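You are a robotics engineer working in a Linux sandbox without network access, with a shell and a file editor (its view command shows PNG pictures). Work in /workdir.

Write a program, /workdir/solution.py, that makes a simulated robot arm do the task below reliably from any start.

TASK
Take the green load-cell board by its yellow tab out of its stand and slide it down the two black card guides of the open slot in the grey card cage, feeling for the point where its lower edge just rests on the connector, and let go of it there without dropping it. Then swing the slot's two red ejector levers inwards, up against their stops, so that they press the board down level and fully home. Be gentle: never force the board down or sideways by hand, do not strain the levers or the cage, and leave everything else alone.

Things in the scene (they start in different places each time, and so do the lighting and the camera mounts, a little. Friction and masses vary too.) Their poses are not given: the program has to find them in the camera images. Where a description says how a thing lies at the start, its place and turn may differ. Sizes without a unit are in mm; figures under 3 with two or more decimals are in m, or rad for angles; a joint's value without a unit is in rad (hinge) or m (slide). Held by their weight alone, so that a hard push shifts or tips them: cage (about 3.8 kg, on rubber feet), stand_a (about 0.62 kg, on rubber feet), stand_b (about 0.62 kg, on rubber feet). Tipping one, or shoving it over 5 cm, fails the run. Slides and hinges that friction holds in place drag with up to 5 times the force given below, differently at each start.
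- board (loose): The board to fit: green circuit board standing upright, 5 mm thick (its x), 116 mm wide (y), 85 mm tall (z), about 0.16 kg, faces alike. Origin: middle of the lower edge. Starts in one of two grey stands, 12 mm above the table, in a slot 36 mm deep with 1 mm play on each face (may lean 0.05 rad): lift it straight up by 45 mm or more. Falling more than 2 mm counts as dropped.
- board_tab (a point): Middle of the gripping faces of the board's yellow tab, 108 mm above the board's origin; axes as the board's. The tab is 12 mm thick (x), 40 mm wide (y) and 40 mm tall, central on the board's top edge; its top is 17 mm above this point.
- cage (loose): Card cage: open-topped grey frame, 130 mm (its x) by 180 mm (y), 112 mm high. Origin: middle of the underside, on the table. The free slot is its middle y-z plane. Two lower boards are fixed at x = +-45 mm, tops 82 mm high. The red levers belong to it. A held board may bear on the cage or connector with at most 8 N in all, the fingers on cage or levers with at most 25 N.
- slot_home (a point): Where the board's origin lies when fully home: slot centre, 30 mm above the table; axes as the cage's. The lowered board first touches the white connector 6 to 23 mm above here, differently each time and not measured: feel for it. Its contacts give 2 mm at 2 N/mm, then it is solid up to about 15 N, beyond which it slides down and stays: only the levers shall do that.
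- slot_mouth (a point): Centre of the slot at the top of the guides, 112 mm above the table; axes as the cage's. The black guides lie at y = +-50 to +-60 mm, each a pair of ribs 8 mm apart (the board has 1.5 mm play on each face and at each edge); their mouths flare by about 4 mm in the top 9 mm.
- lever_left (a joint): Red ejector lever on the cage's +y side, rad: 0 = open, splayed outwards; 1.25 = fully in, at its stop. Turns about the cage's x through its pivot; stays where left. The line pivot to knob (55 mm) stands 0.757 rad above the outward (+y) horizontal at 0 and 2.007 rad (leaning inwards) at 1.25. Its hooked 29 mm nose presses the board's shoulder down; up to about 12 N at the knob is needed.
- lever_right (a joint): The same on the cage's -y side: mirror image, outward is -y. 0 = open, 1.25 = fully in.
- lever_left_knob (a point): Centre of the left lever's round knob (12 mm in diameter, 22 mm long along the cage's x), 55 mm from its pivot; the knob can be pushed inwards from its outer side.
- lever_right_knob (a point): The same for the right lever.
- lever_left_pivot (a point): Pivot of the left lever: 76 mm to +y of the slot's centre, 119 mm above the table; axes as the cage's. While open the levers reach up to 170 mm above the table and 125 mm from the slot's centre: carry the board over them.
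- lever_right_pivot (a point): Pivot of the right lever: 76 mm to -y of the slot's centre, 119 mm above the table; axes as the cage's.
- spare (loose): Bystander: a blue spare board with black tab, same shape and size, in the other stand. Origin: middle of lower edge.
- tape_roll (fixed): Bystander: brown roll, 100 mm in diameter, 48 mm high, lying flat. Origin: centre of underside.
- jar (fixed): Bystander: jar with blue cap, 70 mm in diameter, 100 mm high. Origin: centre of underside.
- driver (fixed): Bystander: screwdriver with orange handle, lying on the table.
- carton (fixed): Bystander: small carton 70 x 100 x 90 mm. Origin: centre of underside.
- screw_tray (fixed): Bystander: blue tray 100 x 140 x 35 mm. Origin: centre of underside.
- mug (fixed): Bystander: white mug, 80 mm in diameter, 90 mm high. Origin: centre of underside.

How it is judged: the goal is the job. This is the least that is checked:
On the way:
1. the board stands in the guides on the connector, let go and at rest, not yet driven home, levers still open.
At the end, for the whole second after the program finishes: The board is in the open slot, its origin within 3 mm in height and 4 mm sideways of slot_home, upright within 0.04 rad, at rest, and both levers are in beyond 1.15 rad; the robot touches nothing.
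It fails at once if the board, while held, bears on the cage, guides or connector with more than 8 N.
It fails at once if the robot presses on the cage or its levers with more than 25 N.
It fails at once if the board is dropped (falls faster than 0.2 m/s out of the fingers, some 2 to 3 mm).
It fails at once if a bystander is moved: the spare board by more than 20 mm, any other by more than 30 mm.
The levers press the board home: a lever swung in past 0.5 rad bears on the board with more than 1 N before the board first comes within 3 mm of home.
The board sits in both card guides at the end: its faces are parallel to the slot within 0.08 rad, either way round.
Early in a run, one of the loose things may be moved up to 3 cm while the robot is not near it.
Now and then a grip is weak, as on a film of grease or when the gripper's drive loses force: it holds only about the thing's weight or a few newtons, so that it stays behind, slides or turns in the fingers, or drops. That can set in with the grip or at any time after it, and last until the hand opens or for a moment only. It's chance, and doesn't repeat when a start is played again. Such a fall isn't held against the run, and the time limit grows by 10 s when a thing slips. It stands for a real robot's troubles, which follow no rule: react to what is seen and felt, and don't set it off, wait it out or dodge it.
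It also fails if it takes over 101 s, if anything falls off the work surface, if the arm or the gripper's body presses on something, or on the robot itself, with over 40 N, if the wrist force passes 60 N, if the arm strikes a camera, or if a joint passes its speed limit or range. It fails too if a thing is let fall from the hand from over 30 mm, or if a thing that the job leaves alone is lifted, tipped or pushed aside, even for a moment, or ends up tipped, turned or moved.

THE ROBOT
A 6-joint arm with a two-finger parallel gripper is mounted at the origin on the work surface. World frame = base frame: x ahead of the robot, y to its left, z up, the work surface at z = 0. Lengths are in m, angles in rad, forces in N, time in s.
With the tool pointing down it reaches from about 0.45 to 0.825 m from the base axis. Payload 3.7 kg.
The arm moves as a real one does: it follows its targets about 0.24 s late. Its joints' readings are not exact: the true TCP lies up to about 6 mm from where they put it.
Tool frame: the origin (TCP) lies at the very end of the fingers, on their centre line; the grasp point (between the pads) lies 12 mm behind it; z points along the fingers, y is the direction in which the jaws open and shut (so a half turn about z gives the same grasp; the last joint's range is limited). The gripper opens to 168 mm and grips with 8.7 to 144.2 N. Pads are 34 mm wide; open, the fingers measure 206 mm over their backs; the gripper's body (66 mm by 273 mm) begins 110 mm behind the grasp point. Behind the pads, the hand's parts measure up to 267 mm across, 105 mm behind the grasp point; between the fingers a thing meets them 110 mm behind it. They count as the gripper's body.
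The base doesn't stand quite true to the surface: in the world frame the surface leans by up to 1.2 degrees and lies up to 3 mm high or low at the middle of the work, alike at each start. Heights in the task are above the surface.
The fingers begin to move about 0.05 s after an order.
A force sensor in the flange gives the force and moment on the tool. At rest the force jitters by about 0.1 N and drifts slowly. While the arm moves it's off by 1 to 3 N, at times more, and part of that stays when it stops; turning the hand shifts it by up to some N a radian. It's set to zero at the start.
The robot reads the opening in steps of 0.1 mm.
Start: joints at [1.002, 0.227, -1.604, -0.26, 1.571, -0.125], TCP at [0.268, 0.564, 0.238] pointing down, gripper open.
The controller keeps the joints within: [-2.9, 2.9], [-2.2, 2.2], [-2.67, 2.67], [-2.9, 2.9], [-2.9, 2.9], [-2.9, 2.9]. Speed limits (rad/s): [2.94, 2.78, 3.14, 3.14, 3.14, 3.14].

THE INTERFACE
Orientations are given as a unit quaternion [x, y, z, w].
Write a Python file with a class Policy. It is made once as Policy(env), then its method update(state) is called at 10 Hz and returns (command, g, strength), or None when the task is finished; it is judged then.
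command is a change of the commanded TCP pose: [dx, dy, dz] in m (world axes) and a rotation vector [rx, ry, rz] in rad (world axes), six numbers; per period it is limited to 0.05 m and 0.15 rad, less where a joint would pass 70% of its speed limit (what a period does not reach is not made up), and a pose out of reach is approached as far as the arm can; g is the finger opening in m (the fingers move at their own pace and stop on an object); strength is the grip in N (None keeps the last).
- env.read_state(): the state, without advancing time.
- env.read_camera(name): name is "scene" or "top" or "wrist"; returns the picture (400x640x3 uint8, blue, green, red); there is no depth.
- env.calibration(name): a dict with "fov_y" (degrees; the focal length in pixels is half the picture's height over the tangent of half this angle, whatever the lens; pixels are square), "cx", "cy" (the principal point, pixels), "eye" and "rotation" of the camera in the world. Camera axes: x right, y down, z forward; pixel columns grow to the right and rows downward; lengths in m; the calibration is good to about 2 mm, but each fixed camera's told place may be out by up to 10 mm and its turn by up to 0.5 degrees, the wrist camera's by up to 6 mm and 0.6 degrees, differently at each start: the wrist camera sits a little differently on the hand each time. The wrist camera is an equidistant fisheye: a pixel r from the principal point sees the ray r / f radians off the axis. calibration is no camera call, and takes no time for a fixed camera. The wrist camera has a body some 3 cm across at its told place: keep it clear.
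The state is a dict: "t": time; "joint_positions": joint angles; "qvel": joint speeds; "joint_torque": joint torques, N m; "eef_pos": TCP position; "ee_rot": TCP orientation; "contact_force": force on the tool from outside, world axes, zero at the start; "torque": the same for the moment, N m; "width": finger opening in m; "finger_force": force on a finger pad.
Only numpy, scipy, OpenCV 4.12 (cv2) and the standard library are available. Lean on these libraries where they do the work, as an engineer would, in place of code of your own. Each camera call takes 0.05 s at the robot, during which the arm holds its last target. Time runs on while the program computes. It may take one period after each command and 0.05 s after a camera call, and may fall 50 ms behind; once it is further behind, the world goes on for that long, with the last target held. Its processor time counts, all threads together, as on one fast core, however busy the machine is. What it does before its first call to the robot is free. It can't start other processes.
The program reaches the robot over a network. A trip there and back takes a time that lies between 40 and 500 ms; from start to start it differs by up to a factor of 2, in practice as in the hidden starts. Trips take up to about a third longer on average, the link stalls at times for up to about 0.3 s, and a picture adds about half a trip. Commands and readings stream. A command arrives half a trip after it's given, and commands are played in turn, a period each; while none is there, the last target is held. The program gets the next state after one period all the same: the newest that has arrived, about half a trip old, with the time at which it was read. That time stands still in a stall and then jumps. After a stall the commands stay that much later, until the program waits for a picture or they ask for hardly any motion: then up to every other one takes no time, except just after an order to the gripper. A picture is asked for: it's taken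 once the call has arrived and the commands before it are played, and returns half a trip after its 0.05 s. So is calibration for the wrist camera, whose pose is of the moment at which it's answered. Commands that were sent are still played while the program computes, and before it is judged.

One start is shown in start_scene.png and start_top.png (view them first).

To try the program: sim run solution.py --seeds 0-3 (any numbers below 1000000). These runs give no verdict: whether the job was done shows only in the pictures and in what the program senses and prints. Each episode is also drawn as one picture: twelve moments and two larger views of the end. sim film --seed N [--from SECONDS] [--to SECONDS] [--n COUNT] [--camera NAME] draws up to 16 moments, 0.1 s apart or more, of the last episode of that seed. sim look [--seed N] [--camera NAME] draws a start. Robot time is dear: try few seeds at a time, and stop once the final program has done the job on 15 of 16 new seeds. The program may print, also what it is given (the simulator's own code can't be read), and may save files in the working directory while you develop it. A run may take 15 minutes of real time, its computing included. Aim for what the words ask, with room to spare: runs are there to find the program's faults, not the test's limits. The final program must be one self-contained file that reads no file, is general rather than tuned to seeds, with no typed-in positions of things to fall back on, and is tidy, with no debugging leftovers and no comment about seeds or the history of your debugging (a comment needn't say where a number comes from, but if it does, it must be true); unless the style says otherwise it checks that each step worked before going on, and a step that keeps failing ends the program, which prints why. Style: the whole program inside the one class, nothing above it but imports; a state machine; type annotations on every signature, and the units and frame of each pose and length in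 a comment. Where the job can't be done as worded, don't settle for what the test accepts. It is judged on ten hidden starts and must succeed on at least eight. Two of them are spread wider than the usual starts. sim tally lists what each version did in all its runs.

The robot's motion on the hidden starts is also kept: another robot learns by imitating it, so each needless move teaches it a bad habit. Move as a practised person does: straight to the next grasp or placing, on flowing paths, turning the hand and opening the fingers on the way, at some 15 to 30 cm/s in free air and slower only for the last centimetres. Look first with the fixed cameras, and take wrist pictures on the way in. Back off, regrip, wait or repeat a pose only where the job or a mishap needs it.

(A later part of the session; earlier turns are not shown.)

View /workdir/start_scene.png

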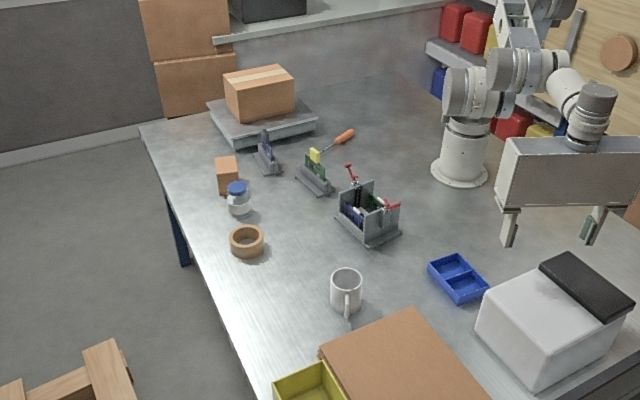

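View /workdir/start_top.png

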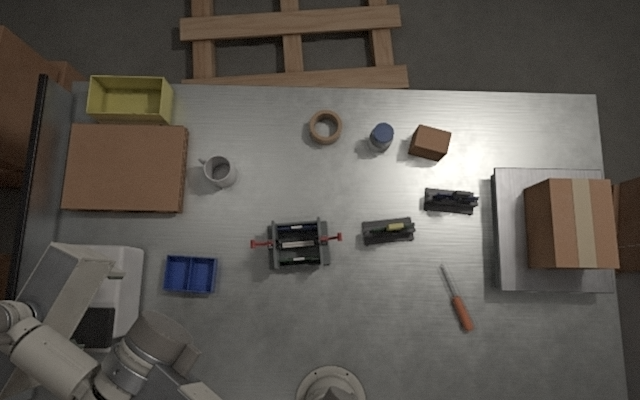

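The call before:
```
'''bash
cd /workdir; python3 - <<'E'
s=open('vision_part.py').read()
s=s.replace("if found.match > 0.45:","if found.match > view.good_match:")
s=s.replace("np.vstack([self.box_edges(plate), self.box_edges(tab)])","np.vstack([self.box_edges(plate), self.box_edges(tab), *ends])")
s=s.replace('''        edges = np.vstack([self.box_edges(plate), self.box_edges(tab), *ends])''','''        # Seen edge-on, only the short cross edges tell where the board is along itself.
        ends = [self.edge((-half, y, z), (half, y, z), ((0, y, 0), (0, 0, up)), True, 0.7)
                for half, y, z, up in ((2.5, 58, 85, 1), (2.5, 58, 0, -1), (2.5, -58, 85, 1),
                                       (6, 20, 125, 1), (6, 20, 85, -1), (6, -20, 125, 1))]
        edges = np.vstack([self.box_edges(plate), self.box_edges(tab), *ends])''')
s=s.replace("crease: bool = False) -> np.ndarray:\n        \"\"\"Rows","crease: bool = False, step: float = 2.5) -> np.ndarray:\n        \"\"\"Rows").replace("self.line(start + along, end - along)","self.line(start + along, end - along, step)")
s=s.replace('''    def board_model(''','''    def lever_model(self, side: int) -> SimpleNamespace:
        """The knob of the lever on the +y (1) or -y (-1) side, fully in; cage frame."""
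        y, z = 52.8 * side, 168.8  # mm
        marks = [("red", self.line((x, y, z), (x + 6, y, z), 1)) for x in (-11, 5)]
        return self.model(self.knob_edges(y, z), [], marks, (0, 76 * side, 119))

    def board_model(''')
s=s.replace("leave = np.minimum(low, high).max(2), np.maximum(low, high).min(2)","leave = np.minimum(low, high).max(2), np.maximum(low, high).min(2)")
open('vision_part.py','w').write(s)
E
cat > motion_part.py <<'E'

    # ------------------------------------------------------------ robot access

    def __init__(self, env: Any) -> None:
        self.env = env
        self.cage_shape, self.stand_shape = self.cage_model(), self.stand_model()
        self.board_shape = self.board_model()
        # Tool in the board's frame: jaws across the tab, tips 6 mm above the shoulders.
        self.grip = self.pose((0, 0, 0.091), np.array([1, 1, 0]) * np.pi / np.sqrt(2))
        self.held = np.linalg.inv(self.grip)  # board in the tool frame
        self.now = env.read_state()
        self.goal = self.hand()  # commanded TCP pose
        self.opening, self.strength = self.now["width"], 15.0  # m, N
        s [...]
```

View /workdir/d/v0.png

```text
seed 1: ran (51.3 s, 0.43 s of it while the program computed)
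  peaks (forces smoothed over 0.04 s; joint_speed as a share of its limit): {'wrist_N': 17.41, 'joint_speed': 0.21}
  printed:
    lever 1 1.304000000000001
    lever -1 1.370000000000001
    /workdir/d/r001.pkl  survey@0.0 reach@0.0 grasp@5.0 carry@7.3 insert@12.8 done@50.0
seed 1 drawn, picture: /workdir/pics/film_6_1.png
1 run
1 cage_shape [607.08 142.1   -4.12] [ 10.     0.   999.95] d [-1.57 -0.43 -5.55] [0.   0.   4.39] len 4.8 match 0.89
1 stand_shape [ 626.68 -165.21    4.24] [ 10.    -0.01 999.95] d [-0.33  0.88  3.  ] [ 0.01  0.   -8.52] len 0.7 match 0.69
2 hand [-1.85 -4.4  -0.3 ] [ -3.14  -0.93 999.99] d [ 0.38 -0.22 -0.18] [ 0.96 -3.14  2.98] len 0.0 match 0.76
2 stand_shape [ 633.46 -186.62    0.79] [  9.65   1.73 999.95] d [ 0.39 -1.   -2.99] [-1.64 -0.65 -2.43] len -0.1 match 0.80
5 board_shape [609.01 142.41 202.51] [ 13.16  -5.61 999.9 ] d [-0.36  0.72  0.65] [ 5.12  1.49 -2.43] len 0.0 match 0.83
5 cage_shape [636.77 113.05   2.54] [  7.84   2.48 999.97] d [-0.33  0.47  1.84] [-2.94 -1.46 -0.84] len 4.1 match 0.76
6 board_shape [638.02 113.64 123.22] [  6.9    2.59 999.97] d [-0.1  -0.19 -0.13] [-1.52 -0.33 -0.99] len 0.0 match 0.88
6 cage_shape [637.14 113.56   2.29] [  8.53   2.09 999.96] d [-0.12  0.6   1.81] [0.55 0.57 3.18] len 1.2 match 0.79
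12.03 carry tcp [  0.53   0.56 230.35] lead [ -0.3   -0.82 -20.  ] bz 140.0 F [ 2.87  0.77 -1.57] T [ 1.81 -1.06 -2.57] w 11.9 15.0
12.13 carry tcp [  0.38   0.4  221.18] lead [ -0.16  -0.66 -10.83] bz 130.8 F [ 2.05  1.85 -2.55] T [ 1.05 -1.03 -2.22] w 11.9 15.0
12.23 carry tcp [  0.37   0.26 215.74] lead [-0.15 -0.52 -5.39] bz 125.4 F [ 1.61  2.64 -1.64] T [ 2.61 -0.28 -2.32] w 11.9 15.0
12.33 carry tcp [  0.51   0.14 213.1 ] lead [-0.29 -0.4  -2.76] bz 122.8 F [ 2.01  1.09 -1.43] T [ 1.94 -1.63 -3.09] w 11.9 15.0
12.43 carry tcp [  0.7    0.07 212.24] lead [-0.48 -0.33 -1.89] bz 121.9 F [ 1.52  1.31 -0.92] T [ 2.69 -0.28 -1.33] w 11.9 15.0
12.53 carry tcp [  0.77   0.04 211.85] lead [-0.54 -0.3  -1.5 ] bz 121.5 F [ 1.55  1.7  -0.75] T [ 2.48 -0.43 -1.05] w 11.9 15.0
12.62 insert tcp [  0.12  -0.27 211.8 ] lead [-0.49 -0.26 -1.46] bz 121.3 F [ 1.71  1.94 -0.66] T [ 3.19  0.02 -1.65] w 11.9 15.0
12.94 insert tcp [ -0.01  -0.24 211.26] lead [-0.28 -0.29 -2.18] bz 120.8 F [ 1.73  1.9  -0.75] T [ 2.56  0.27 -1.4 ] w 11.9 15.0
13.05 insert tcp [ -0.02  -0.22 211.22] lead [-0.15 -0.28 -4.04] bz 120.7 F [ 1.48  1.91 -0.6 ] T [ 2.05 -0.9  -1.32] w 11.9 15.0
13.15 insert tcp [ -0.01  -0.26 211.05] lead [-0.07 -0.23 -5.14] bz 120.6 F [ 1.49  1.94 -0.56] T [ 3.05 -0.29 -2.15] w 11.9 15.0
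13.25 insert tcp [  0.04  -0.35 210.5 ] lead [-0.1  -0.14 -4.84] bz 120.0 F [ 2.11  2.18 -0.44] T [ 2.26 -1.01 -1.52] w 11.9 15.0
13.35 insert tcp [  0.07  -0.46 209.25] lead [-0.14 -0.03 -3.59] bz 118.8 F [ 2.25  1.75 -0.84] T [ 2.9  -0.6  -2.34] w 11.9 15.0
13.45 insert tcp [  0.02  -0.59 207.72] lead [-0.09  0.1  -2.06] bz 117.2 F [ 1.71  1.25 -0.9 ] T [ 0.78 -1.35 -3.56] w 11.9 15.0
13.54 insert tcp [  0.05  -0.44 206.72] lead [-0.11 -0.05 -1.06] bz 116.2 F [ 2.04  1.91 -1.1 ] T [ 2.24 -2.07 -2.59] w 11.9 15.0
13.65 insert tcp [  0.15  -0.34 206.35] lead [-0.22 -0.15 -0.69] bz 115.9 F [ 2.28  1.76 -1.26] T [ 2.58 -1.48 -2.85] w 11.9 15.0
13.74 insert tcp [  0.24  -0.28 206.35] lead [-0.31 -0.21 -0.94] bz 115.9 F [ 2.19  1.63 -1.03] T [ 1.95 -0.21 -2.39] w 11.9 15.0
14.01 insert tcp [  0.29  -0.22 206.33] lead [-0.35 -0.27 -1.17] bz 115.8 F [ 2.07  1.88 -1.4 ] T [ 1.16 -1.84 -2.98] w 11.9 15.0
14.11 insert tcp [  0.3   -0.2  206.31] lead [-0.37 -0.29 -1.4 ] bz 115.8 F [ 2.04  1.76 -1.15] T [ 1.16 -0.45 -2.27] w 11.9 15.0
14.21 insert tcp [  0.27  -0.19 206.08] lead [-0.34 -0.3  -1.42] bz 115.6 F [ 2.05  1.9  -1.07] T [ 1.1   0.03 -2.52] w 11.9 15.0
14.31 insert tcp [  0.27  -0.18 205.89] lead [-0.34 -0.31 -1.48] bz 115.4 F [ 2.14  1.93 -1.2 ] T [ 2.18 -0.35 -2.37] w 11.9 15.0
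14.41 insert tcp [  0.25  -0.18 205.64] lead [-0.32 -0.31 -1.48] bz 115.2 F [ 1.79  2.07 -1.43] T [ 1.   -0.99 -2.04] w 11.9 15.0
14.50 insert tcp [  0.25  -0.14 205.44] lead [-0.32 -0.35 -1.53] bz 115.0 F [ 1.76  2.24 -1.71] T [ 1.33 -0.73 -1.89] w 11.9 15.0
14.61 insert tcp [  0.26  -0.18 205.18] lead [-0.32 -0.31 -1.52] bz 114.7 F [ 1.83  2.07 -1.3 ] T [ 0.88 -0.97 -2.26] w 11.9 15.0
14.71 insert tcp [  0.27  -0.18 204.94] lead [-0.34 -0.31 -1.53] bz 114.5 F [ 1.99  2.02 -1.4 ] T [ 1.68  0.36 -2.3 ] w 11.9 15.0
14.81 insert tcp [  0.27  -0.18 204.7 ] lead [-0.33 -0.31 -1.54] bz 114.2 F [ 1.99  1.78 -1.55] T [ 1.25 -0.17 -2.68] w 11.9 15.0
14.91 insert tcp [  0.25  -0.19 204.45] lead [-0.32 -0.3  -1.54] bz 114.0 F [ 1.81  2.03 -1.22] T [ 0.52 -0.35 -2.19] w 11.9 15.0
15.00 insert tcp [  0.26  -0.18 204.21] lead [-0.32 -0.31 -1.55] bz 113.7 F [ 1.97  1.73 -1.25] T [ 0.58 -0.7  -2.36] w 11.9 15.0
15.11 insert tcp [  0.26  -0.18 203.96] lead [-0.33 -0.31 -1.55] bz 113.5 F [ 1.73  1.53 -1.36] T [ 1.92 -1.3  -1.61] w 11.9 15.0
15.21 insert tcp [  0.25  -0.18 203.7 ] lead [-0.32 -0.31 -1.54] bz 113.2 F [ 1.53  1.59 -1.39] T [ 1.19 -0.35 -1.75] w 11.9 15.0
15.31 insert tcp [  0.27  -0.17 203.47] lead [-0.33 -0.32 -1.56] bz 113.0 F [ 1.8   1.91 -1.59] T [ 0.82 -1.48 -1.55] w 11.9 15.0
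15.41 insert tcp [  0.26  -0.27 203.22] lead [-0.33 -0.22 -1.56] bz 112.7 F [ 1.9   1.59 -1.34] T [ 0.09 -0.73 -2.26] w 11.9 15.0
15.50 insert tcp [  0.26  -0.26 203.01] lead [-0.32 -0.23 -1.6 ] bz 112.5 F [ 1.93  1.52 -1.48] T [ 0.85 -0.37 -2.09] w 11.9 15.0
15.61 insert tcp [  0.27  -0.25 202.73] lead [-0.34 -0.24 -1.57] bz 112.2 F [ 1.8   1.67 -1.51] T [ 0.34 -0.58 -1.61] w 11.9 15.0
15.71 insert tcp [  0.25  -0.25 202.46] lead [-0.32 -0.24 -1.55] bz 112.0 F [ 1.4  1.8 -1.6] T [ 1.26 -1.43 -2.42] w 11.9 15.0
15.81 insert tcp [  0.24  -0.23 202.26] lead [-0.31 -0.26 -1.61] bz 111.8 F [ 1.85  1.91 -1.53] T [ 0.79 -0.15 -1.77] w 11.9 15.0
15.91 insert tcp [  0.25  -0.24 202.06] lead [-0.32 -0.25 -1.65] bz 111.6 F [ 1.55  2.09 -1.6 ] T [ 0.16  0.24 -2.74] w 11.9 15.0
16.01 insert tcp [  0.29  -0.26 201.91] lead [-0.35 -0.23 -1.75] bz 111.4 F [ 1.36  1.54 -1.39] T [-0.06  0.67 -2.01] w 11.9 15.0
16.11 insert tcp [  0.25  -0.25 201.6 ] lead [-0.32 -0.24 -1.69] bz 111.1 F [ 1.08  1.27 -1.36] T [ 0.73  0.1  -1.41] w 11.9 15.0
16.21 insert tcp [  0.27  -0.24 201.38] lead [-0.33 -0.25 -1.72] bz 110.9 F [ 1.2   1.56 -1.47] T [-0.   -0.66 -1.41] w 11.9 15.0
16.31 insert tcp [  0.24  -0.24 201.09] lead [-0.3  -0.25 -1.68] bz 110.6 F [ 1.42  1.85 -1.27] T [ 2.   -0.57 -1.43] w 11.9 15.0
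16.41 insert tcp [  0.25  -0.25 200.86] lead [-0.31 -0.24 -1.7 ] bz 110.4 F [ 1.32  1.58 -1.13] T [ 1.92 -0.15 -1.21] w 11.9 15.0
16.51 insert tcp [  0.27  -0.22 200.62] lead [-0.33 -0.27 -1.71] bz 110.1 F [ 1.22  1.46 -1.37] T [ 1.49 -0.38 -1.31] w 11.9 15.0
16.61 insert tcp [  0.28  -0.25 200.38] lead [-0.34 -0.24 -1.72] bz 109.9 F [ 1.44  1.7  -1.22] T [ 0.73  0.03 -2.18] w 11.9 15.0
16.70 insert tcp [  0.27  -0.25 200.16] lead [-0.33 -0.24 -1.76] bz 109.7 F [ 1.15  1.85 -1.1 ] T [ 1.83 -0.23 -1.17] w 11.9 15.0
16.80 insert tcp [  0.26  -0.25 199.88] lead [-0.32 -0.24 -1.72] bz 109.4 F [ 1.34  1.68 -1.19] T [ 1.41 -0.27 -1.67] w 11.9 15.0
16.91 insert tcp [  0.26  -0.24 199.6 ] lead [-0.32 -0.25 -1.7 ] bz 109.1 F [ 1.47  1.59 -1.36] T [ 0.54 -1.15 -1.82] w 11.9 15.0
17.01 insert tcp [  0.25  -0.24 199.37] lead [-0.32 -0.25 -1.71] bz 108.9 F [ 1.33  1.64 -1.11] T [ 1.03 -0.46 -0.98] w 11.9 15.0
17.11 insert tcp [  0.27  -0.24 199.13] lead [-0.33 -0.25 -1.72] bz 108.6 F [ 1.35  1.69 -0.99] T [ 0.86 -0.69 -1.08] w 11.9 15.0
17.21 insert tcp [  0.24  -0.24 198.84] lead [-0.31 -0.25 -1.68] bz 108.4 F [ 1.39  2.22 -1.12] T [ 2.4  -0.38 -1.51] w 11.9 15.0
17.31 insert tcp [  0.26  -0.26 198.61] lead [-0.32 -0.23 -1.7 ] bz 108.1 F [ 1.66  1.84 -1.34] T [ 1.14 -0.51 -1.57] w 11.9 15.0
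17.41 insert tcp [  0.26  -0.25 198.37] lead [-0.33 -0.24 -1.71] bz 107.9 F [ 1.42  1.8  -1.45] T [ 2.11 -1.14 -2.27] w 11.9 15.0
17.51 insert tcp [  0.25  -0.25 198.12] lead [-0.31 -0.24 -1.76] bz 107.6 F [ 1.68  1.77 -1.5 ] T [ 1.68 -0.23 -2.06] w 11.9 15.0
17.61 insert tcp [  0.26  -0.26 197.88] lead [-0.32 -0.23 -1.82] bz 107.4 F [ 1.39  2.01 -1.09] T [ 1.23  0.54 -1.98] w 11.9 15.0
17.71 insert tcp [  0.24  -0.25 197.59] lead [-0.31 -0.24 -1.83] bz 107.1 F [ 1.78  2.02 -1.45] T [ 0.99 -0.77 -1.59] w 11.9 15.0
17.81 insert tcp [  0.26  -0.27 197.38] lead [-0.33 -0.22 -1.92] bz 106.9 F [ 1.75  2.03 -1.  ] T [ 1.79 -1.11 -1.32] w 11.9 15.0
17.91 insert tcp [  0.25  -0.26 197.07] lead [-0.32 -0.23 -1.97] bz 106.6 F [ 1.95  2.03 -1.06] T [ 2.22 -0.88 -2.08] w 11.9 15.0
18.00 insert tcp [  0.25  -0.26 196.8 ] lead [-0.32 -0.23 -2.17] bz 106.3 F [ 1.7   2.14 -0.9 ] T [ 2.84 -0.87 -1.79] w 11.9 15.0
18.11 insert tcp [  0.27  -0.25 196.51] lead [-0.33 -0.24 -2.49] bz 106.0 F [ 1.94  2.06 -1.1 ] T [ 0.96 -1.65 -1.72] w 11.9 15.0
18.21 insert tcp [  0.26  -0.24 196.19] lead [-0.33 -0.25 -2.96] bz 105.7 F [ 1.68  1.88 -1.21] T [ 1.45 -0.48 -2.08] w 11.9 15.0
18.31 insert tcp [  0.25  -0.25 195.83] lead [-0.31 -0.24 -3.63] bz 105.4 F [ 1.84  1.48 -1.1 ] T [ 1.56 -0.08 -3.04] w 11.9 15.0
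18.41 insert tcp [  0.28  -0.26 195.45] lead [-0.34 -0.23 -4.59] bz 105.0 F [ 1.84  1.35 -0.91] T [ 0.7  -0.99 -2.07] w 11.9 15.0
18.50 insert tcp [  0.26  -0.26 194.93] lead [-0.33 -0.23 -5.8 ] bz 104.4 F [ 1.36  1.75 -0.76] T [ 1.8  -0.93 -1.29] w 11.9 15.0
18.61 insert tcp [  0.26  -0.23 194.19] lead [-0.33 -0.26 -7.32] bz 103.7 F [ 1.85  1.88 -1.18] T [ 1.87  0.07 -1.67] w 11.9 15.0
18.71 insert tcp [  0.28  -0.26 193.3 ] lead [-0.34 -0.23 -9.37] bz 102.8 F [ 1.79  1.06 -1.11] T [-0.15 -1.45 -2.88] w 11.9 15.0
18.81 insert tcp [  0.29  -0.26 192.13] lead [ -0.35  -0.23 -11.2 ] bz 101.6 F [ 2.03  1.5  -1.28] T [ 0.67 -0.9  -2.02] w 11.9 15.0
18.91 insert tcp [  0.3   -0.24 190.61] lead [ -0.36  -0.25 -12.67] bz 100.1 F [ 1.96  0.97 -1.21] T [ 1.21 -0.61 -3.23] w 11.9 15.0
19.01 insert tcp [  0.3   -0.24 188.6 ] lead [ -0.36  -0.25 -13.67] bz 98.1 F [ 1.64  1.28 -1.02] T [ 1.19 -0.28 -2.43] w 11.9 15.0
19.10 insert tcp [  0.28  -0.23 186.32] lead [ -0.35  -0.26 -14.38] bz 95.8 F [ 1.94  1.69 -1.43] T [ 0.48 -1.11 -2.94] w 11.9 15.0
19.21 insert tcp [  0.25  -0.21 183.26] lead [ -0.32  -0.28 -14.32] bz 92.8 F [ 1.57  1.43 -1.1 ] T [ 1.03 -0.27 -2.55] w 11.9 15.0
19.31 insert tcp [  0.23  -0.2  180.3 ] lead [ -0.29  -0.29 -14.37] bz 89.8 F [ 2.45  1.22 -1.44] T [ 1.56 -0.62 -3.43] w 11.9 15.0
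19.41 insert tcp [  0.24  -0.21 177.36] lead [ -0.31  -0.28 -14.42] bz 86.9 F [ 2.12  1.08 -1.42] T [ 0.76 -0.65 -2.53] w 11.9 15.0
19.50 insert tcp [  0.24  -0.21 174.63] lead [ -0.31  -0.27 -14.7 ] bz 84.1 F [ 1.76  1.71 -0.85] T [ 1.89 -0.44 -1.97] w 11.9 15.0
19.60 insert tcp [  0.27  -0.2  171.72] lead [ -0.34  -0.29 -14.78] bz 81.2 F [ 1.59  1.47 -0.8 ] T [ 1.25 -1.17 -2.42] w 11.9 15.0
19.71 insert tcp [  0.28  -0.2  168.48] lead [ -0.35  -0.29 -14.55] bz 78.0 F [ 1.07  1.15 -1.  ] T [-0.18 -1.08 -1.65] w 11.9 15.0
19.81 insert tcp [  0.3   -0.16 165.47] lead [ -0.36  -0.33 -13.72] bz 75.0 F [ 2.11  0.68 -1.32] T [ 1.36  0.2  -2.42] w 11.9 15.0
19.91 insert tcp [  0.3   -0.15 162.49] lead [ -0.36  -0.34 -12.26] bz 72.0 F [ 2.07  1.6  -1.3 ] T [ 0.16  0.37 -2.17] w 11.9 15.0
20.01 insert tcp [  0.28  -0.17 159.46] lead [ -0.34  -0.32 -10.31] bz 69.0 F [ 1.71  1.59 -1.4 ] T [ 0.52 -0.07 -1.73] w 11.9 15.0
20.11 insert tcp [  0.25  -0.15 156.53] lead [-0.32 -0.34 -8.12] bz 66.0 F [ 1.67  2.   -1.76] T [ 1.51 -1.59 -1.49] w 11.9 15.0
20.21 insert tcp [  0.18  -0.11 153.93] lead [-0.25 -0.38 -6.05] bz 63.4 F [ 1.74  2.14 -1.14] T [ 1.05 -0.2  -1.93] w 11.9 15.0
20.31 insert tcp [  0.22  -0.11 152.07] lead [-0.28 -0.38 -4.55] bz 61.6 F [ 1.79  1.65 -2.01] T [ 0.22 -0.18 -3.37] w 11.9 15.0
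20.41 insert tcp [  0.24  -0.11 150.7 ] lead [-0.3  -0.38 -3.48] bz 60.2 F [ 1.93  1.9  -1.78] T [ 0.08 -0.38 -2.23] w 11.9 15.0
20.51 insert tcp [  0.31  -0.17 149.8 ] lead [-0.37 -0.32 -2.89] bz 59.3 F [ 2.32  1.63 -1.47] T [ 0.51 -1.03 -2.5 ] w 11.9 15.0
20.60 insert tcp [  0.29  -0.13 149.09] lead [-0.35 -0.36 -2.48] bz 58.6 F [ 1.72  1.48 -1.37] T [ 0.65 -1.15 -2.78] w 11.9 15.0
20.71 insert tcp [  0.32  -0.13 148.55] lead [-0.38 -0.36 -2.24] bz 58.1 F [ 2.    1.18 -1.04] T [ 2.21 -0.95 -2.51] w 11.9 15.0
20.80 insert tcp [  0.31  -0.14 148.15] lead [-0.37 -0.35 -2.13] bz 57.7 F [ 1.69  1.   -1.02] T [ 1.03 -0.71 -2.75] w 11.9 15.0
20.91 insert tcp [  0.31  -0.1  147.78] lead [-0.37 -0.39 -2.07] bz 57.3 F [ 1.41  1.06 -1.29] T [ 1.09 -1.27 -1.77] w 11.9 15.0
21.01 insert tcp [  0.29  -0.15 147.44] lead [-0.36 -0.34 -2.03] bz 57.0 F [ 1.86  1.48 -1.13] T [ 1.67 -0.8  -2.16] w 11.9 15.0
21.10 insert tcp [  0.28  -0.14 147.13] lead [-0.35 -0.35 -2.01] bz 56.6 F [ 1.8   1.16 -1.09] T [ 1.92 -0.55 -2.69] w 11.9 15.0
21.21 insert tcp [  0.29  -0.15 146.79] lead [-0.35 -0.34 -1.98] bz 56.3 F [ 1.91  1.16 -1.19] T [ 0.65 -0.1  -2.72] w 11.9 15.0
21.30 insert tcp [  0.28  -0.16 146.51] lead [-0.35 -0.33 -1.99] bz 56.0 F [ 1.94  1.38 -1.19] T [ 0.3  -0.45 -2.58] w 11.9 15.0
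21.41 insert tcp [  0.28  -0.13 146.16] lead [-0.34 -0.35 -1.95] bz 55.7 F [ 1.95  1.3  -1.24] T [ 1.99 -0.75 -3.08] w 11.9 15.0
21.50 insert tcp [  0.26  -0.13 145.85] lead [-0.32 -0.36 -1.94] bz 55.4 F [ 1.56  1.52 -0.97] T [ 1.63 -1.36 -3.05] w 11.9 15.0
21.61 insert tcp [  0.28  -0.13 145.57] lead [-0.35 -0.35 -1.95] bz 55.1 F [ 1.71  1.37 -0.77] T [ 1.49 -1.29 -2.89] w 11.9 15.0
21.71 insert tcp [  0.26  -0.13 145.25] lead [-0.33 -0.36 -1.94] bz 54.8 F [ 1.71  1.56 -0.86] T [ 1.08 -0.93 -2.39] w 11.9 15.0
21.80 insert tcp [  0.27  -0.1  144.96] lead [-0.34 -0.39 -1.95] bz 54.5 F [ 2.06  1.63 -0.84] T [ 0.89 -1.12 -2.73] w 11.9 15.0
21.91 insert tcp [  0.27  -0.11 144.66] lead [-0.33 -0.38 -1.94] bz 54.2 F [ 1.63  1.48 -1.15] T [ 1.73 -1.19 -1.24] w 11.9 15.0
22.01 insert tcp [  0.26  -0.13 144.34] lead [-0.32 -0.36 -1.93] bz 53.9 F [ 1.94  1.6  -1.35] T [ 0.15 -0.34 -2.15] w 11.9 15.0
22.10 insert tcp [  0.27  -0.13 144.09] lead [-0.34 -0.36 -1.97] bz 53.6 F [ 1.99  1.72 -1.09] T [ 1.74 -0.29 -3.25] w 11.9 15.0
22.21 insert tcp [  0.28  -0.12 143.78] lead [-0.35 -0.37 -1.96] bz 53.3 F [ 1.97  1.58 -1.22] T [ 0.64 -0.4  -2.12] w 11.9 15.0
22.31 insert tcp [  0.28  -0.11 143.46] lead [-0.35 -0.38 -1.95] bz 53.0 F [ 1.98  1.43 -1.29] T [ 1.82 -0.45 -2.84] w 11.9 15.0
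22.41 insert tcp [  0.26  -0.11 143.14] lead [-0.32 -0.38 -1.93] bz 52.7 F [ 1.79  1.68 -1.16] T [ 2.37 -1.68 -2.71] w 11.9 15.0
22.50 insert tcp [  0.27  -0.13 142.89] lead [-0.34 -0.36 -1.97] bz 52.4 F [ 1.63  1.64 -0.92] T [ 0.74 -0.36 -2.69] w 11.9 15.0
22.61 insert tcp [  0.26  -0.11 142.55] lead [-0.33 -0.38 -1.93] bz 52.1 F [ 1.93  1.75 -0.77] T [ 1.93 -1.71 -2.07] w 11.9 15.0
22.70 insert tcp [  0.28  -0.15 142.3 ] lead [-0.34 -0.34 -1.98] bz 51.8 F [ 1.6   1.55 -0.97] T [ 0.44 -0.29 -2.21] w 11.9 15.0
22.80 insert tcp [  0.28  -0.1  142.  ] lead [-0.34 -0.39 -1.99] bz 51.5 F [ 1.83  1.98 -0.96] T [ 1.15 -1.27 -1.69] w 11.9 15.0
22.91 insert tcp [  0.25  -0.13 141.64] lead [-0.32 -0.36 -1.93] bz 51.2 F [ 2.19  1.87 -0.89] T [ 1.79 -1.21 -2.76] w 11.9 15.0
< truncated lines 123-270 >
...1.65 -0.  ] T [-5.71 -3.25 -3.62] w 0.4 0.0
38.37 insert tcp [   6.62 -100.31  195.26] lead [ -6.61 -45.62  -3.23] bz 104.8 F [2.16 0.17 1.9 ] T [-11.8   -1.03  -2.45] w 0.4 0.0
38.47 insert tcp [   4.18 -119.57  195.12] lead [ -4.18 -26.43 -16.24] bz 104.6 F [1.7  1.95 0.52] T [-18.37   0.64  -2.22] w 0.4 0.0
38.57 insert tcp [   2.33 -132.5   195.12] lead [ -2.33 -13.5  -35.25] bz 104.6 F [ 2.69  0.63 -0.22] T [-16.     2.12  -1.96] w 0.4 0.0
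38.66 insert tcp [   1.25 -139.05  194.29] lead [ -1.25  -6.95 -46.83] bz 103.8 F [ 1.34  1.89 -0.16] T [-7.11  9.05 -1.81] w 0.4 0.0
38.77 insert tcp [   2.23 -143.03  190.2 ] lead [ -2.23  -2.97 -45.2 ] bz 99.7 F [1.93 1.61 3.75] T [-5.26 -2.   -0.98] w 0.4 0.0
38.87 insert tcp [   1.94 -144.03  178.  ] lead [ -1.94  -1.97 -33.  ] bz 87.5 F [ 2.22  1.66 -0.12] T [-0.51 -0.89 -2.24] w 0.4 0.0
38.97 insert tcp [   0.93 -144.1   162.92] lead [ -0.93  -1.9  -17.92] bz 72.4 F [ 1.39  2.   -0.3 ] T [-0.65 -0.13 -2.21] w 0.4 0.0
39.07 insert tcp [   0.07 -144.04  152.01] lead [-0.07 -1.96 -7.01] bz 61.5 F [ 1.56  2.36 -1.69] T [ 1.48 -0.62 -2.53] w 0.4 0.0
39.16 insert tcp [   0.15 -144.49  147.98] lead [-0.15 -1.51 -2.98] bz 57.5 F [ 1.58  2.39 -0.31] T [ 1.86 -0.37 -2.08] w 0.4 0.0
39.27 insert tcp [   0.68 -145.26  147.36] lead [-0.68 -0.74 -2.36] bz 56.9 F [1.52 2.05 0.55] T [-0.13 -0.58 -1.98] w 0.4 0.0
39.37 insert tcp [   0.84 -145.65  147.28] lead [-0.84 -0.35 -2.28] bz 56.8 F [1.79 1.81 0.62] T [ 1.27 -0.48 -2.26] w 0.4 0.0
39.46 insert tcp [   0.72 -145.7   146.81] lead [-0.72  4.17 -4.93] bz 56.3 F [1.69 2.28 0.43] T [ 1.79 -1.44 -1.37] w 0.4 0.0
39.57 insert tcp [   0.52 -145.71  146.17] lead [-0.52  5.25 -3.03] bz 55.7 F [1.67 2.   0.44] T [ 0.64 -0.74 -1.66] w 0.4 0.0
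39.67 insert tcp [   0.44 -145.69  145.8 ] lead [-0.44  6.34 -1.43] bz 55.3 F [2.   2.07 0.79] T [ 0.42 -1.29 -2.46] w 0.4 0.0
39.77 insert tcp [   0.23 -145.04  144.75] lead [-0.23  6.83  0.97] bz 54.3 F [2.23 1.53 0.85] T [-3.98 -0.69 -2.19] w 0.4 0.0
39.85 insert tcp [  -0.1  -143.22  143.56] lead [0.1  6.17 3.55] bz 53.1 F [ 1.03  1.71 -0.  ] T [-0.3   0.7  -0.88] w 0.4 0.0
39.97 insert tcp [  -0.01 -140.78  143.09] lead [0.01 4.95 5.37] bz 52.6 F [ 1.74  1.38 -0.37] T [ 1.36  0.56 -2.68] w 0.4 0.0
40.07 insert tcp [   0.44 -139.52  144.48] lead [-0.44  4.92  5.31] bz 54.0 F [ 1.75  0.99 -0.25] T [ 0.75 -2.06 -1.84] w 0.4 0.0
40.17 insert tcp [   0.39 -138.45  145.77] lead [-0.39  5.14  5.29] bz 55.3 F [1.6  1.75 0.12] T [ 0.2  -1.16 -2.81] w 0.4 0.0
40.27 insert tcp [   0.13 -137.36  146.73] lead [-0.13  5.35  5.59] bz 56.2 F [ 2.04  1.51 -0.24] T [-1.15  0.11 -2.77] w 0.4 0.0
40.37 insert tcp [  -0.15 -136.14  147.69] lead [0.15 5.46 5.83] bz 57.2 F [ 1.48  1.25 -0.31] T [-0.4  -0.31 -1.43] w 0.4 0.0
40.47 insert tcp [  -0.31 -135.08  148.84] lead [0.31 5.77 5.84] bz 58.4 F [ 2.17 -0.7  -2.05] T [-62.68  -7.41  -4.88] w 0.4 1.1
40.57 insert tcp [  -0.25 -134.05  150.23] lead [0.25 6.13 5.57] bz 59.8 F [ 1.43 -0.89 -2.46] T [-63.59  10.72  -3.29] w 0.4 1.1
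40.67 insert tcp [  -0.12 -132.82  151.71] lead [0.12 6.31 5.17] bz 61.2 F [ 0.79 -1.16 -2.44] T [-65.37  27.61  -2.37] w 0.4 1.1
40.77 insert tcp [  -0.02 -131.48  153.06] lead [0.02 6.41 4.86] bz 62.6 F [ 0.75 -0.47 -2.1 ] T [-71.53  40.24  -0.5 ] w 0.4 1.2
40.87 insert tcp [   0.02 -130.15  154.34] lead [-0.02  6.54  4.58] bz 63.9 F [ 0.09 -1.12 -1.66] T [-73.03  53.07   0.  ] w 0.4 1.3
40.96 insert tcp [   0.06 -128.86  155.45] lead [-0.06  6.74  4.41] bz 65.0 F [-0.22 -1.39 -1.18] T [-76.81  65.68   0.38] w 0.4 1.4
41.07 insert tcp [   0.12 -127.38  156.71] lead [-0.12  6.77  4.05] bz 66.2 F [-0.18 -1.2  -1.14] T [-80.03  70.88   1.02] w 0.4 1.4
41.17 insert tcp [   0.12 -126.    157.77] lead [-0.12  6.91  3.85] bz 67.3 F [-0.52 -2.13 -1.06] T [-84.92  80.31   1.84] w 0.4 1.5
41.27 insert tcp [   0.14 -124.54  158.82] lead [-0.14  7.    3.61] bz 68.3 F [-1.2  -1.66 -0.41] T [-89.84  88.78   3.14] w 0.4 1.6
41.37 insert tcp [   0.21 -123.02  159.85] lead [-0.21  7.04  3.35] bz 69.4 F [-1.64 -2.33  0.39] T [-95.51  94.52   3.85] w 0.4 1.7
41.47 insert tcp [   0.28 -121.5   160.86] lead [-0.28  7.1   3.06] bz 70.4 F [-2.41 -2.33  1.02] T [-98.7   94.27   3.19] w 0.4 1.8
41.57 insert tcp [   0.4  -119.96  161.87] lead [-0.4   7.15  2.73] bz 71.4 F [-1.87 -2.27  0.67] T [-95.06  98.43   3.75] w 0.4 1.7
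41.66 insert tcp [   0.52 -118.42  162.71] lead [-0.52  7.21  2.51] bz 72.2 F [-1.52 -1.73 -1.13] T [-93.06  88.54   3.73] w 0.4 1.7
41.76 insert tcp [   0.66 -116.81  163.63] lead [-0.66  7.22  2.16] bz 73.1 F [-1.52 -1.97 -0.24] T [-86.54  83.59   3.47] w 0.4 1.5
41.87 insert tcp [   0.85 -115.06  164.6 ] lead [-0.85  7.09  1.72] bz 74.1 F [-1.02 -2.22 -1.08] T [-79.98  69.72   2.65] w 0.4 1.4
41.97 insert tcp [   0.84 -113.47  165.27] lead [-0.84  7.13  1.53] bz 74.8 F [-0.49 -2.01 -0.09] T [-89.78  66.48   3.02] w 0.4 1.6
42.07 insert tcp [   0.79 -111.88  165.89] lead [-0.79  7.18  1.34] bz 75.4 F [-0.35 -2.13  0.29] T [-92.43  55.8    0.99] w 0.4 1.7
42.17 insert tcp [   0.74 -110.29  166.47] lead [-0.74  7.23  1.13] bz 76.0 F [-0.09 -2.47  1.21] T [-97.55  45.93   1.26] w 0.4 1.8
42.27 insert tcp [   0.71 -108.69  167.01] lead [-0.71  7.29  0.93] bz 76.5 F [ 0.25 -2.58  2.01] T [-100.6    41.45    0.62] w 0.4 1.8
42.37 insert tcp [   0.68 -107.07  167.5 ] lead [-0.68  7.32  0.72] bz 77.0 F [ 0.5  -2.62  2.6 ] T [-104.24   37.24   -0.64] w 0.4 1.9
42.47 insert tcp [   0.65 -105.42  167.92] lead [-0.65  7.31  0.52] bz 77.4 F [ 0.74 -2.75  2.73] T [-103.51   33.22   -0.12] w 0.4 1.9
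42.57 insert tcp [   0.64 -103.75  168.3 ] lead [-0.64  7.29  0.33] bz 77.8 F [ 0.85 -2.03  3.78] T [-105.27   27.18   -0.79] w 0.4 1.9
42.67 insert tcp [   0.58 -102.07  168.56] lead [-0.58  7.26  0.2 ] bz 78.1 F [ 1.19 -2.11  3.73] T [-101.56   12.39   -0.86] w 0.4 1.8
42.77 insert tcp [   0.54 -100.4   168.79] lead [-0.54  7.23 -0.1 ] bz 78.3 F [ 1.47 -2.86  3.01] T [-97.67   1.11  -3.09] w 0.4 1.8
42.87 insert tcp [  0.51 -98.7  168.99] lead [-0.51  7.17 -0.5 ] bz 78.5 F [ 1.47 -2.72  2.25] T [-92.86  -8.4   -2.57] w 0.4 1.7
42.97 insert tcp [  0.45 -97.06 169.13] lead [-0.45  7.16 -0.89] bz 78.6 F [ 2.35 -2.74  2.53] T [-89.04 -14.14  -3.37] w 0.4 1.6
43.07 insert tcp [  0.38 -95.42 169.19] lead [-0.38  7.14 -1.25] bz 78.7 F [ 1.98 -2.67  3.02] T [-84.95 -17.62  -2.81] w 0.4 1.6
43.16 insert tcp [  0.28 -93.85 169.13] lead [-0.28  7.19 -1.53] bz 78.7 F [ 2.35 -1.94  3.13] T [-83.09 -26.04  -4.6 ] w 0.4 1.5
43.27 insert tcp [  0.04 -92.   168.82] lead [-0.04  6.94 -1.62] bz 78.3 F [ 2.82 -1.68  2.68] T [-80.37 -31.04  -4.12] w 0.4 1.5
43.36 insert tcp [  0.01 -90.49 168.59] lead [-0.01  7.02 -1.83] bz 78.1 F [ 1.99 -1.61  3.21] T [-78.61 -10.96  -3.52] w 0.4 1.4
43.47 insert tcp [  0.07 -88.78 168.36] lead [-0.07  5.63 -1.69] bz 77.9 F [ 1.8  -1.52  2.49] T [-77.56   0.33  -3.15] w 0.4 1.4
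43.57 insert tcp [  0.12 -87.22 168.07] lead [-0.12  4.38 -1.5 ] bz 77.6 F [ 1.35 -1.74  2.61] T [-75.37   8.06  -3.12] w 0.4 1.4
43.67 insert tcp [  0.16 -85.62 167.74] lead [-0.16  3.09 -1.26] bz 77.3 F [ 1.57 -2.07  2.55] T [-74.06  11.05  -2.48] w 0.4 1.3
43.77 insert tcp [  0.21 -84.19 167.44] lead [-0.21  1.98 -1.07] bz 77.0 F [ 1.39 -1.64  2.69] T [-70.46  11.88  -2.02] w 0.4 1.3
43.87 insert tcp [  0.22 -83.31 167.23] lead [-0.22  1.41 -0.96] bz 76.8 F [ 1.55 -1.69  2.58] T [-68.97  13.32  -2.99] w 0.4 1.3
43.97 insert tcp [  0.27 -82.82 167.13] lead [-0.27  1.24 -0.96] bz 76.7 F [ 1.31 -1.6   2.92] T [-67.9   15.04  -1.59] w 0.4 1.3
44.07 insert tcp [  0.27 -82.49 167.03] lead [-0.27  1.22 -0.96] bz 76.5 F [ 1.23 -1.73  2.68] T [-69.11  14.54  -1.88] w 0.4 1.2
44.17 insert tcp [  0.26 -82.17 166.89] lead [-0.26  1.21 -0.94] bz 76.4 F [ 1.41 -1.59  2.9 ] T [-67.5   14.35  -1.57] w 0.4 1.2
44.26 insert tcp [  0.3  -81.85 166.86] lead [-0.3   1.2  -1.02] bz 76.4 F [ 1.22 -1.52  2.57] T [-67.88  14.3   -1.76] w 0.4 1.2
44.37 insert tcp [  0.29 -81.49 166.73] lead [-0.29  1.15 -1.  ] bz 76.3 F [ 1.32 -1.52  2.45] T [-67.02  15.27  -1.88] w 0.4 1.2
44.47 insert tcp [  0.32 -81.15 166.67] lead [-0.32  1.13 -1.05] bz 76.2 F [ 1.31 -1.14  2.59] T [-66.44  13.83  -2.86] w 0.4 1.2
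44.57 insert tcp [  0.33 -80.83 166.56] lead [-0.33  1.11 -1.05] bz 76.1 F [ 1.7  -1.68  2.54] T [-66.12  13.45  -1.98] w 0.4 1.2
44.67 insert tcp [  0.34 -80.52 166.46] lead [-0.34  1.11 -1.07] bz 76.0 F [ 1.35 -1.5   2.17] T [-67.29  11.71  -1.84] w 0.4 1.2
44.77 insert tcp [  0.34 -80.23 166.35] lead [-0.34  1.13 -1.07] bz 75.9 F [ 1.72 -1.51  1.69] T [-68.14  10.49  -1.11] w 0.4 1.2
44.87 insert tcp [  0.35 -79.9  166.24] lead [-0.35  1.1  -1.09] bz 75.8 F [ 1.61 -1.81  2.05] T [-66.02   8.62  -2.57] w 0.4 1.2
44.97 insert tcp [  0.34 -79.58 166.14] lead [-0.34  1.1  -1.11] bz 75.7 F [ 1.63 -1.8   1.95] T [-65.26   7.47  -1.38] w 0.4 1.2
45.07 insert tcp [  0.35 -79.3  166.02] lead [-0.35  1.12 -1.11] bz 75.5 F [ 1.56 -1.55  2.3 ] T [-66.15   5.45  -3.22] w 0.4 1.2
45.17 insert tcp [  0.33 -78.99 165.89] lead [-0.33  1.11 -1.11] bz 75.4 F [ 1.74 -1.5   2.35] T [-66.     3.73  -2.32] w 0.4 1.2
45.27 insert tcp [  0.34 -78.67 165.77] lead [-0.34  1.1  -1.12] bz 75.3 F [ 1.54 -1.41  2.41] T [-64.43   2.86  -2.11] w 0.4 1.2
45.37 insert tcp [  0.32 -78.36 165.63] lead [-0.32  1.1  -1.11] bz 75.2 F [ 2.01 -1.43  2.68] T [-64.81   2.38  -3.36] w 0.4 1.2
45.47 insert tcp [  0.34 -78.04 165.53] lead [-0.34  1.07 -1.14] bz 75.1 F [ 2.   -1.34  2.68] T [-63.84  -0.64  -2.82] w 0.4 1.2
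45.57 insert tcp [  0.33 -77.74 165.39] lead [-0.33  1.08 -1.13] bz 74.9 F [ 2.02 -1.73  2.26] T [-64.93   0.59  -2.99] w 0.4 1.2
45.66 insert tcp [  0.31 -77.49 165.25] lead [-0.31  1.13 -1.13] bz 74.8 F [ 1.92 -1.55  2.18] T [-63.56  -0.6   -3.38] w 0.4 1.2
45.76 insert tcp [  0.31 -77.18 165.15] lead [-0.31  1.12 -1.16] bz 74.7 F [ 1.73 -1.8   2.16] T [-63.69  -0.93  -2.85] w 0.4 1.2
45.87 insert tcp [  0.32 -76.85 165.02] lead [-0.32  1.09 -1.17] bz 74.5 F [ 1.75 -1.76  2.47] T [-63.47  -0.58  -3.42] w 0.4 1.2
45.97 insert tcp [  0.32 -76.56 164.89] lead [-0.32  1.09 -1.18] bz 74.4 F [ 1.92 -1.37  2.57] T [-62.95  -0.91  -1.89] w 0.4 1.2
46.07 insert tcp [  0.33 -76.26 164.78] lead [-0.33  1.09 -1.21] bz 74.3 F [ 1.43 -1.31  2.37] T [-63.06  -1.48  -3.08] w 0.4 1.2
46.17 insert tcp [  0.32 -75.95 164.62] lead [-0.32  1.08 -1.2 ] bz 74.1 F [ 1.16 -1.38  2.38] T [-66.25  -1.51  -1.89] w 0.4 1.2
46.26 insert tcp [  0.34 -75.7  164.53] lead [-0.34  1.13 -1.25] bz 74.0 F [ 1.21 -1.75  2.59] T [-74.17   4.08  -1.41] w 0.4 1.4
46.37 insert tcp [  0.34 -75.42 164.37] lead [-0.34  1.14 -1.24] bz 73.9 F [ 1.33 -2.12  2.88] T [-83.36   7.73  -1.72] w 0.4 1.5
46.47 insert tcp [  0.39 -75.19 164.33] lead [-0.39  1.2  -1.35] bz 73.9 F [ 1.16 -2.19  3.97] T [-96.62  12.31  -0.92] w 0.4 1.8
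46.57 insert tcp [  0.37 -74.91 164.17] lead [-0.37  1.22 -1.34] bz 73.7 F [ 1.04 -3.09  3.57] T [-103.25   11.21   -1.9 ] w 0.4 1.9
46.67 insert tcp [  0.38 -74.6  164.05] lead [-0.38  1.21 -1.37] bz 73.6 F [ 0.94 -3.15  3.93] T [-112.71   12.66   -1.58] w 0.4 2.1
46.76 insert tcp [  0.39 -74.36 163.94] lead [-0.39  1.25 -1.41] bz 73.5 F [ 1.14 -3.44  4.25] T [-112.69   13.33   -2.1 ] w 0.4 2.1
46.87 insert tcp [  0.4  -74.01 163.79] lead [-0.4   1.2  -1.43] bz 73.3 F [ 1.5  -3.59  4.66] T [-120.52   12.47   -1.58] w 0.4 2.2
46.97 insert tcp [  0.41 -73.73 163.68] lead [-0.41  1.21 -1.47] bz 73.2 F [ 1.04 -3.9   5.01] T [-127.45   11.35   -2.22] w 0.4 2.3
47.06 insert tcp [  0.39 -73.45 163.54] lead [-0.39  1.21 -1.49] bz 73.1 F [ 1.43 -3.53  4.88] T [-125.48    7.16   -2.91] w 0.4 2.3
47.16 insert tcp [  0.42 -73.19 163.43] lead [-0.42  1.24 -1.55] bz 73.0 F [ 1.24 -4.45  5.58] T [-146.45   13.76   -2.39] w 0.4 2.7
47.27 insert tcp [  0.45 -73.12 163.4 ] lead [-0.45  1.46 -1.68] bz 72.9 F [ 0.94 -5.15  6.05] T [-163.46   16.5    -3.33] w 0.4 3.0
47.37 insert tcp [  0.48 -73.11 163.37] lead [-0.48  1.73 -1.81] bz 72.9 F [ 0.97 -5.76  6.36] T [-180.68   21.01   -1.99] w 0.4 3.3
47.47 insert tcp [  0.48 -73.05 163.29] lead [-0.48  1.95 -1.9 ] bz 72.8 F [ 0.42 -6.36  7.34] T [-194.12   28.06   -1.01] w 0.4 3.6
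47.56 insert tcp [  0.53 -72.98 163.28] lead [-0.53  2.17 -2.06] bz 72.8 F [ 0.88 -7.    7.53] T [-209.98   26.99   -1.56] w 0.4 3.9
47.67 insert tcp [  0.56 -72.95 163.23] lead [-0.56  2.42 -2.17] bz 72.7 F [ 0.23 -7.8   8.88] T [-224.19   39.97   -1.01] w 0.4 4.2
47.76 insert tcp [  0.55 -72.91 163.16] lead [-0.55  2.67 -2.28] bz 72.7 F [ 0.25 -8.22  8.93] T [-241.24   36.4    -1.6 ] w 0.4 4.5
47.87 insert tcp [  0.57 -72.86 163.1 ] lead [-0.57  2.9  -2.39] bz 72.6 F [ 0.1  -8.74  9.65] T [-258.31   41.63   -1.63] w 0.4 4.8
47.96 insert tcp [  0.61 -72.83 163.07] lead [-0.61  2.86 -2.36] bz 72.6 F [ 0.32 -9.39 10.08] T [-272.48   44.59   -2.14] w 0.4 5.1
48.06 insert tcp [  0.63 -72.78 163.02] lead [-0.63  2.82 -2.31] bz 72.5 F [  0.16 -10.21  10.65] T [-289.38   48.33   -1.23] w 0.4 5.4
48.17 insert tcp [  0.66 -72.73 162.96] lead [-0.66  2.76 -2.25] bz 72.5 F [  0.04 -10.72  11.42] T [-305.65   50.97   -1.54] w 0.4 5.7
48.26 insert tcp [  0.7  -72.7  162.97] lead [-0.7   2.73 -2.26] bz 72.5 F [ -0.39 -11.01  12.1 ] T [-314.93   58.74   -0.85] w 0.4 5.9
48.37 insert tcp [  0.69 -72.68 162.93] lead [-0.69  2.07 -1.82] bz 72.4 F [  0.07 -11.01  11.87] T [-323.27   53.99   -1.66] w 0.4 6.0
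48.68 insert tcp [  0.71 -72.66 162.9 ] lead [-0.68 -1.26  0.26] bz 72.4 F [ -0.18 -11.37  12.04] T [-324.7    57.9    -1.36] w 0.4 6.0
48.79 insert tcp [  0.72 -72.64 162.93] lead [-0.68 -6.68  3.62] bz 72.4 F [ -0.11 -11.47  12.3 ] T [-324.07   58.03   -1.38] w 0.4 6.0
48.89 insert tcp [  0.71 -72.65 162.91] lead [ -0.7  -10.94   8.56] bz 72.4 F [ -0.3  -11.34  12.11] T [-324.57   58.53   -0.91] w 0.4 6.0
48.99 insert tcp [  0.42 -72.77 162.88] lead [ -0.42 -12.2   16.53] bz 72.4 F [ 3.84 -6.95  6.68] T [-221.27  -50.8    -7.04] w 0.4 4.2
49.09 insert tcp [ -0.09 -73.41 163.3 ] lead [  0.09 -11.59  25.1 ] bz 72.8 F [2.97 0.15 0.  ] T [-29.03 -25.78  -4.01] w 0.4 0.6
49.19 insert tcp [ -0.55 -76.16 165.61] lead [ 0.55 -8.84 28.32] bz 75.1 F [ 2.05  1.31 -1.52] T [ 0.68  0.56 -2.95] w 0.4 0.0
49.29 insert tcp [ -0.12 -80.09 171.65] lead [ 0.12 -4.91 23.35] bz 81.2 F [ 2.39  1.04 -0.49] T [-6.53 -1.7  -0.63] w 0.4 0.0
49.39 insert tcp [  0.33 -82.62 179.8 ] lead [-0.33 -2.38 15.2 ] bz 89.3 F [ 1.97  0.95 -0.45] T [-6.35 -0.18 -3.14] w 0.4 0.0
49.48 insert tcp [  0.76 -83.75 187.19] lead [-0.76 -1.25  7.81] bz 96.7 F [ 1.96  1.42 -0.32] T [-2.45 -0.4  -1.18] w 0.4 0.0
49.59 insert tcp [  0.94 -84.2  192.76] lead [-0.94 -0.8   2.24] bz 102.3 F [1.44 2.16 0.45] T [-0.42 -0.66 -1.89] w 0.4 0.0
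49.69 insert tcp [  0.6  -84.3  194.37] lead [-0.6  -0.7   0.63] bz 103.9 F [1.86 1.37 0.12] T [ 0.69  0.22 -1.39] w 0.4 0.0
49.79 done tcp [  0.26 -84.37 194.55] lead [-0.26 -0.63  0.45] bz 104.1 F [ 1.69  1.42 -0.04] T [ 0.36  0.23 -1.76] w 0.4 0.0
```

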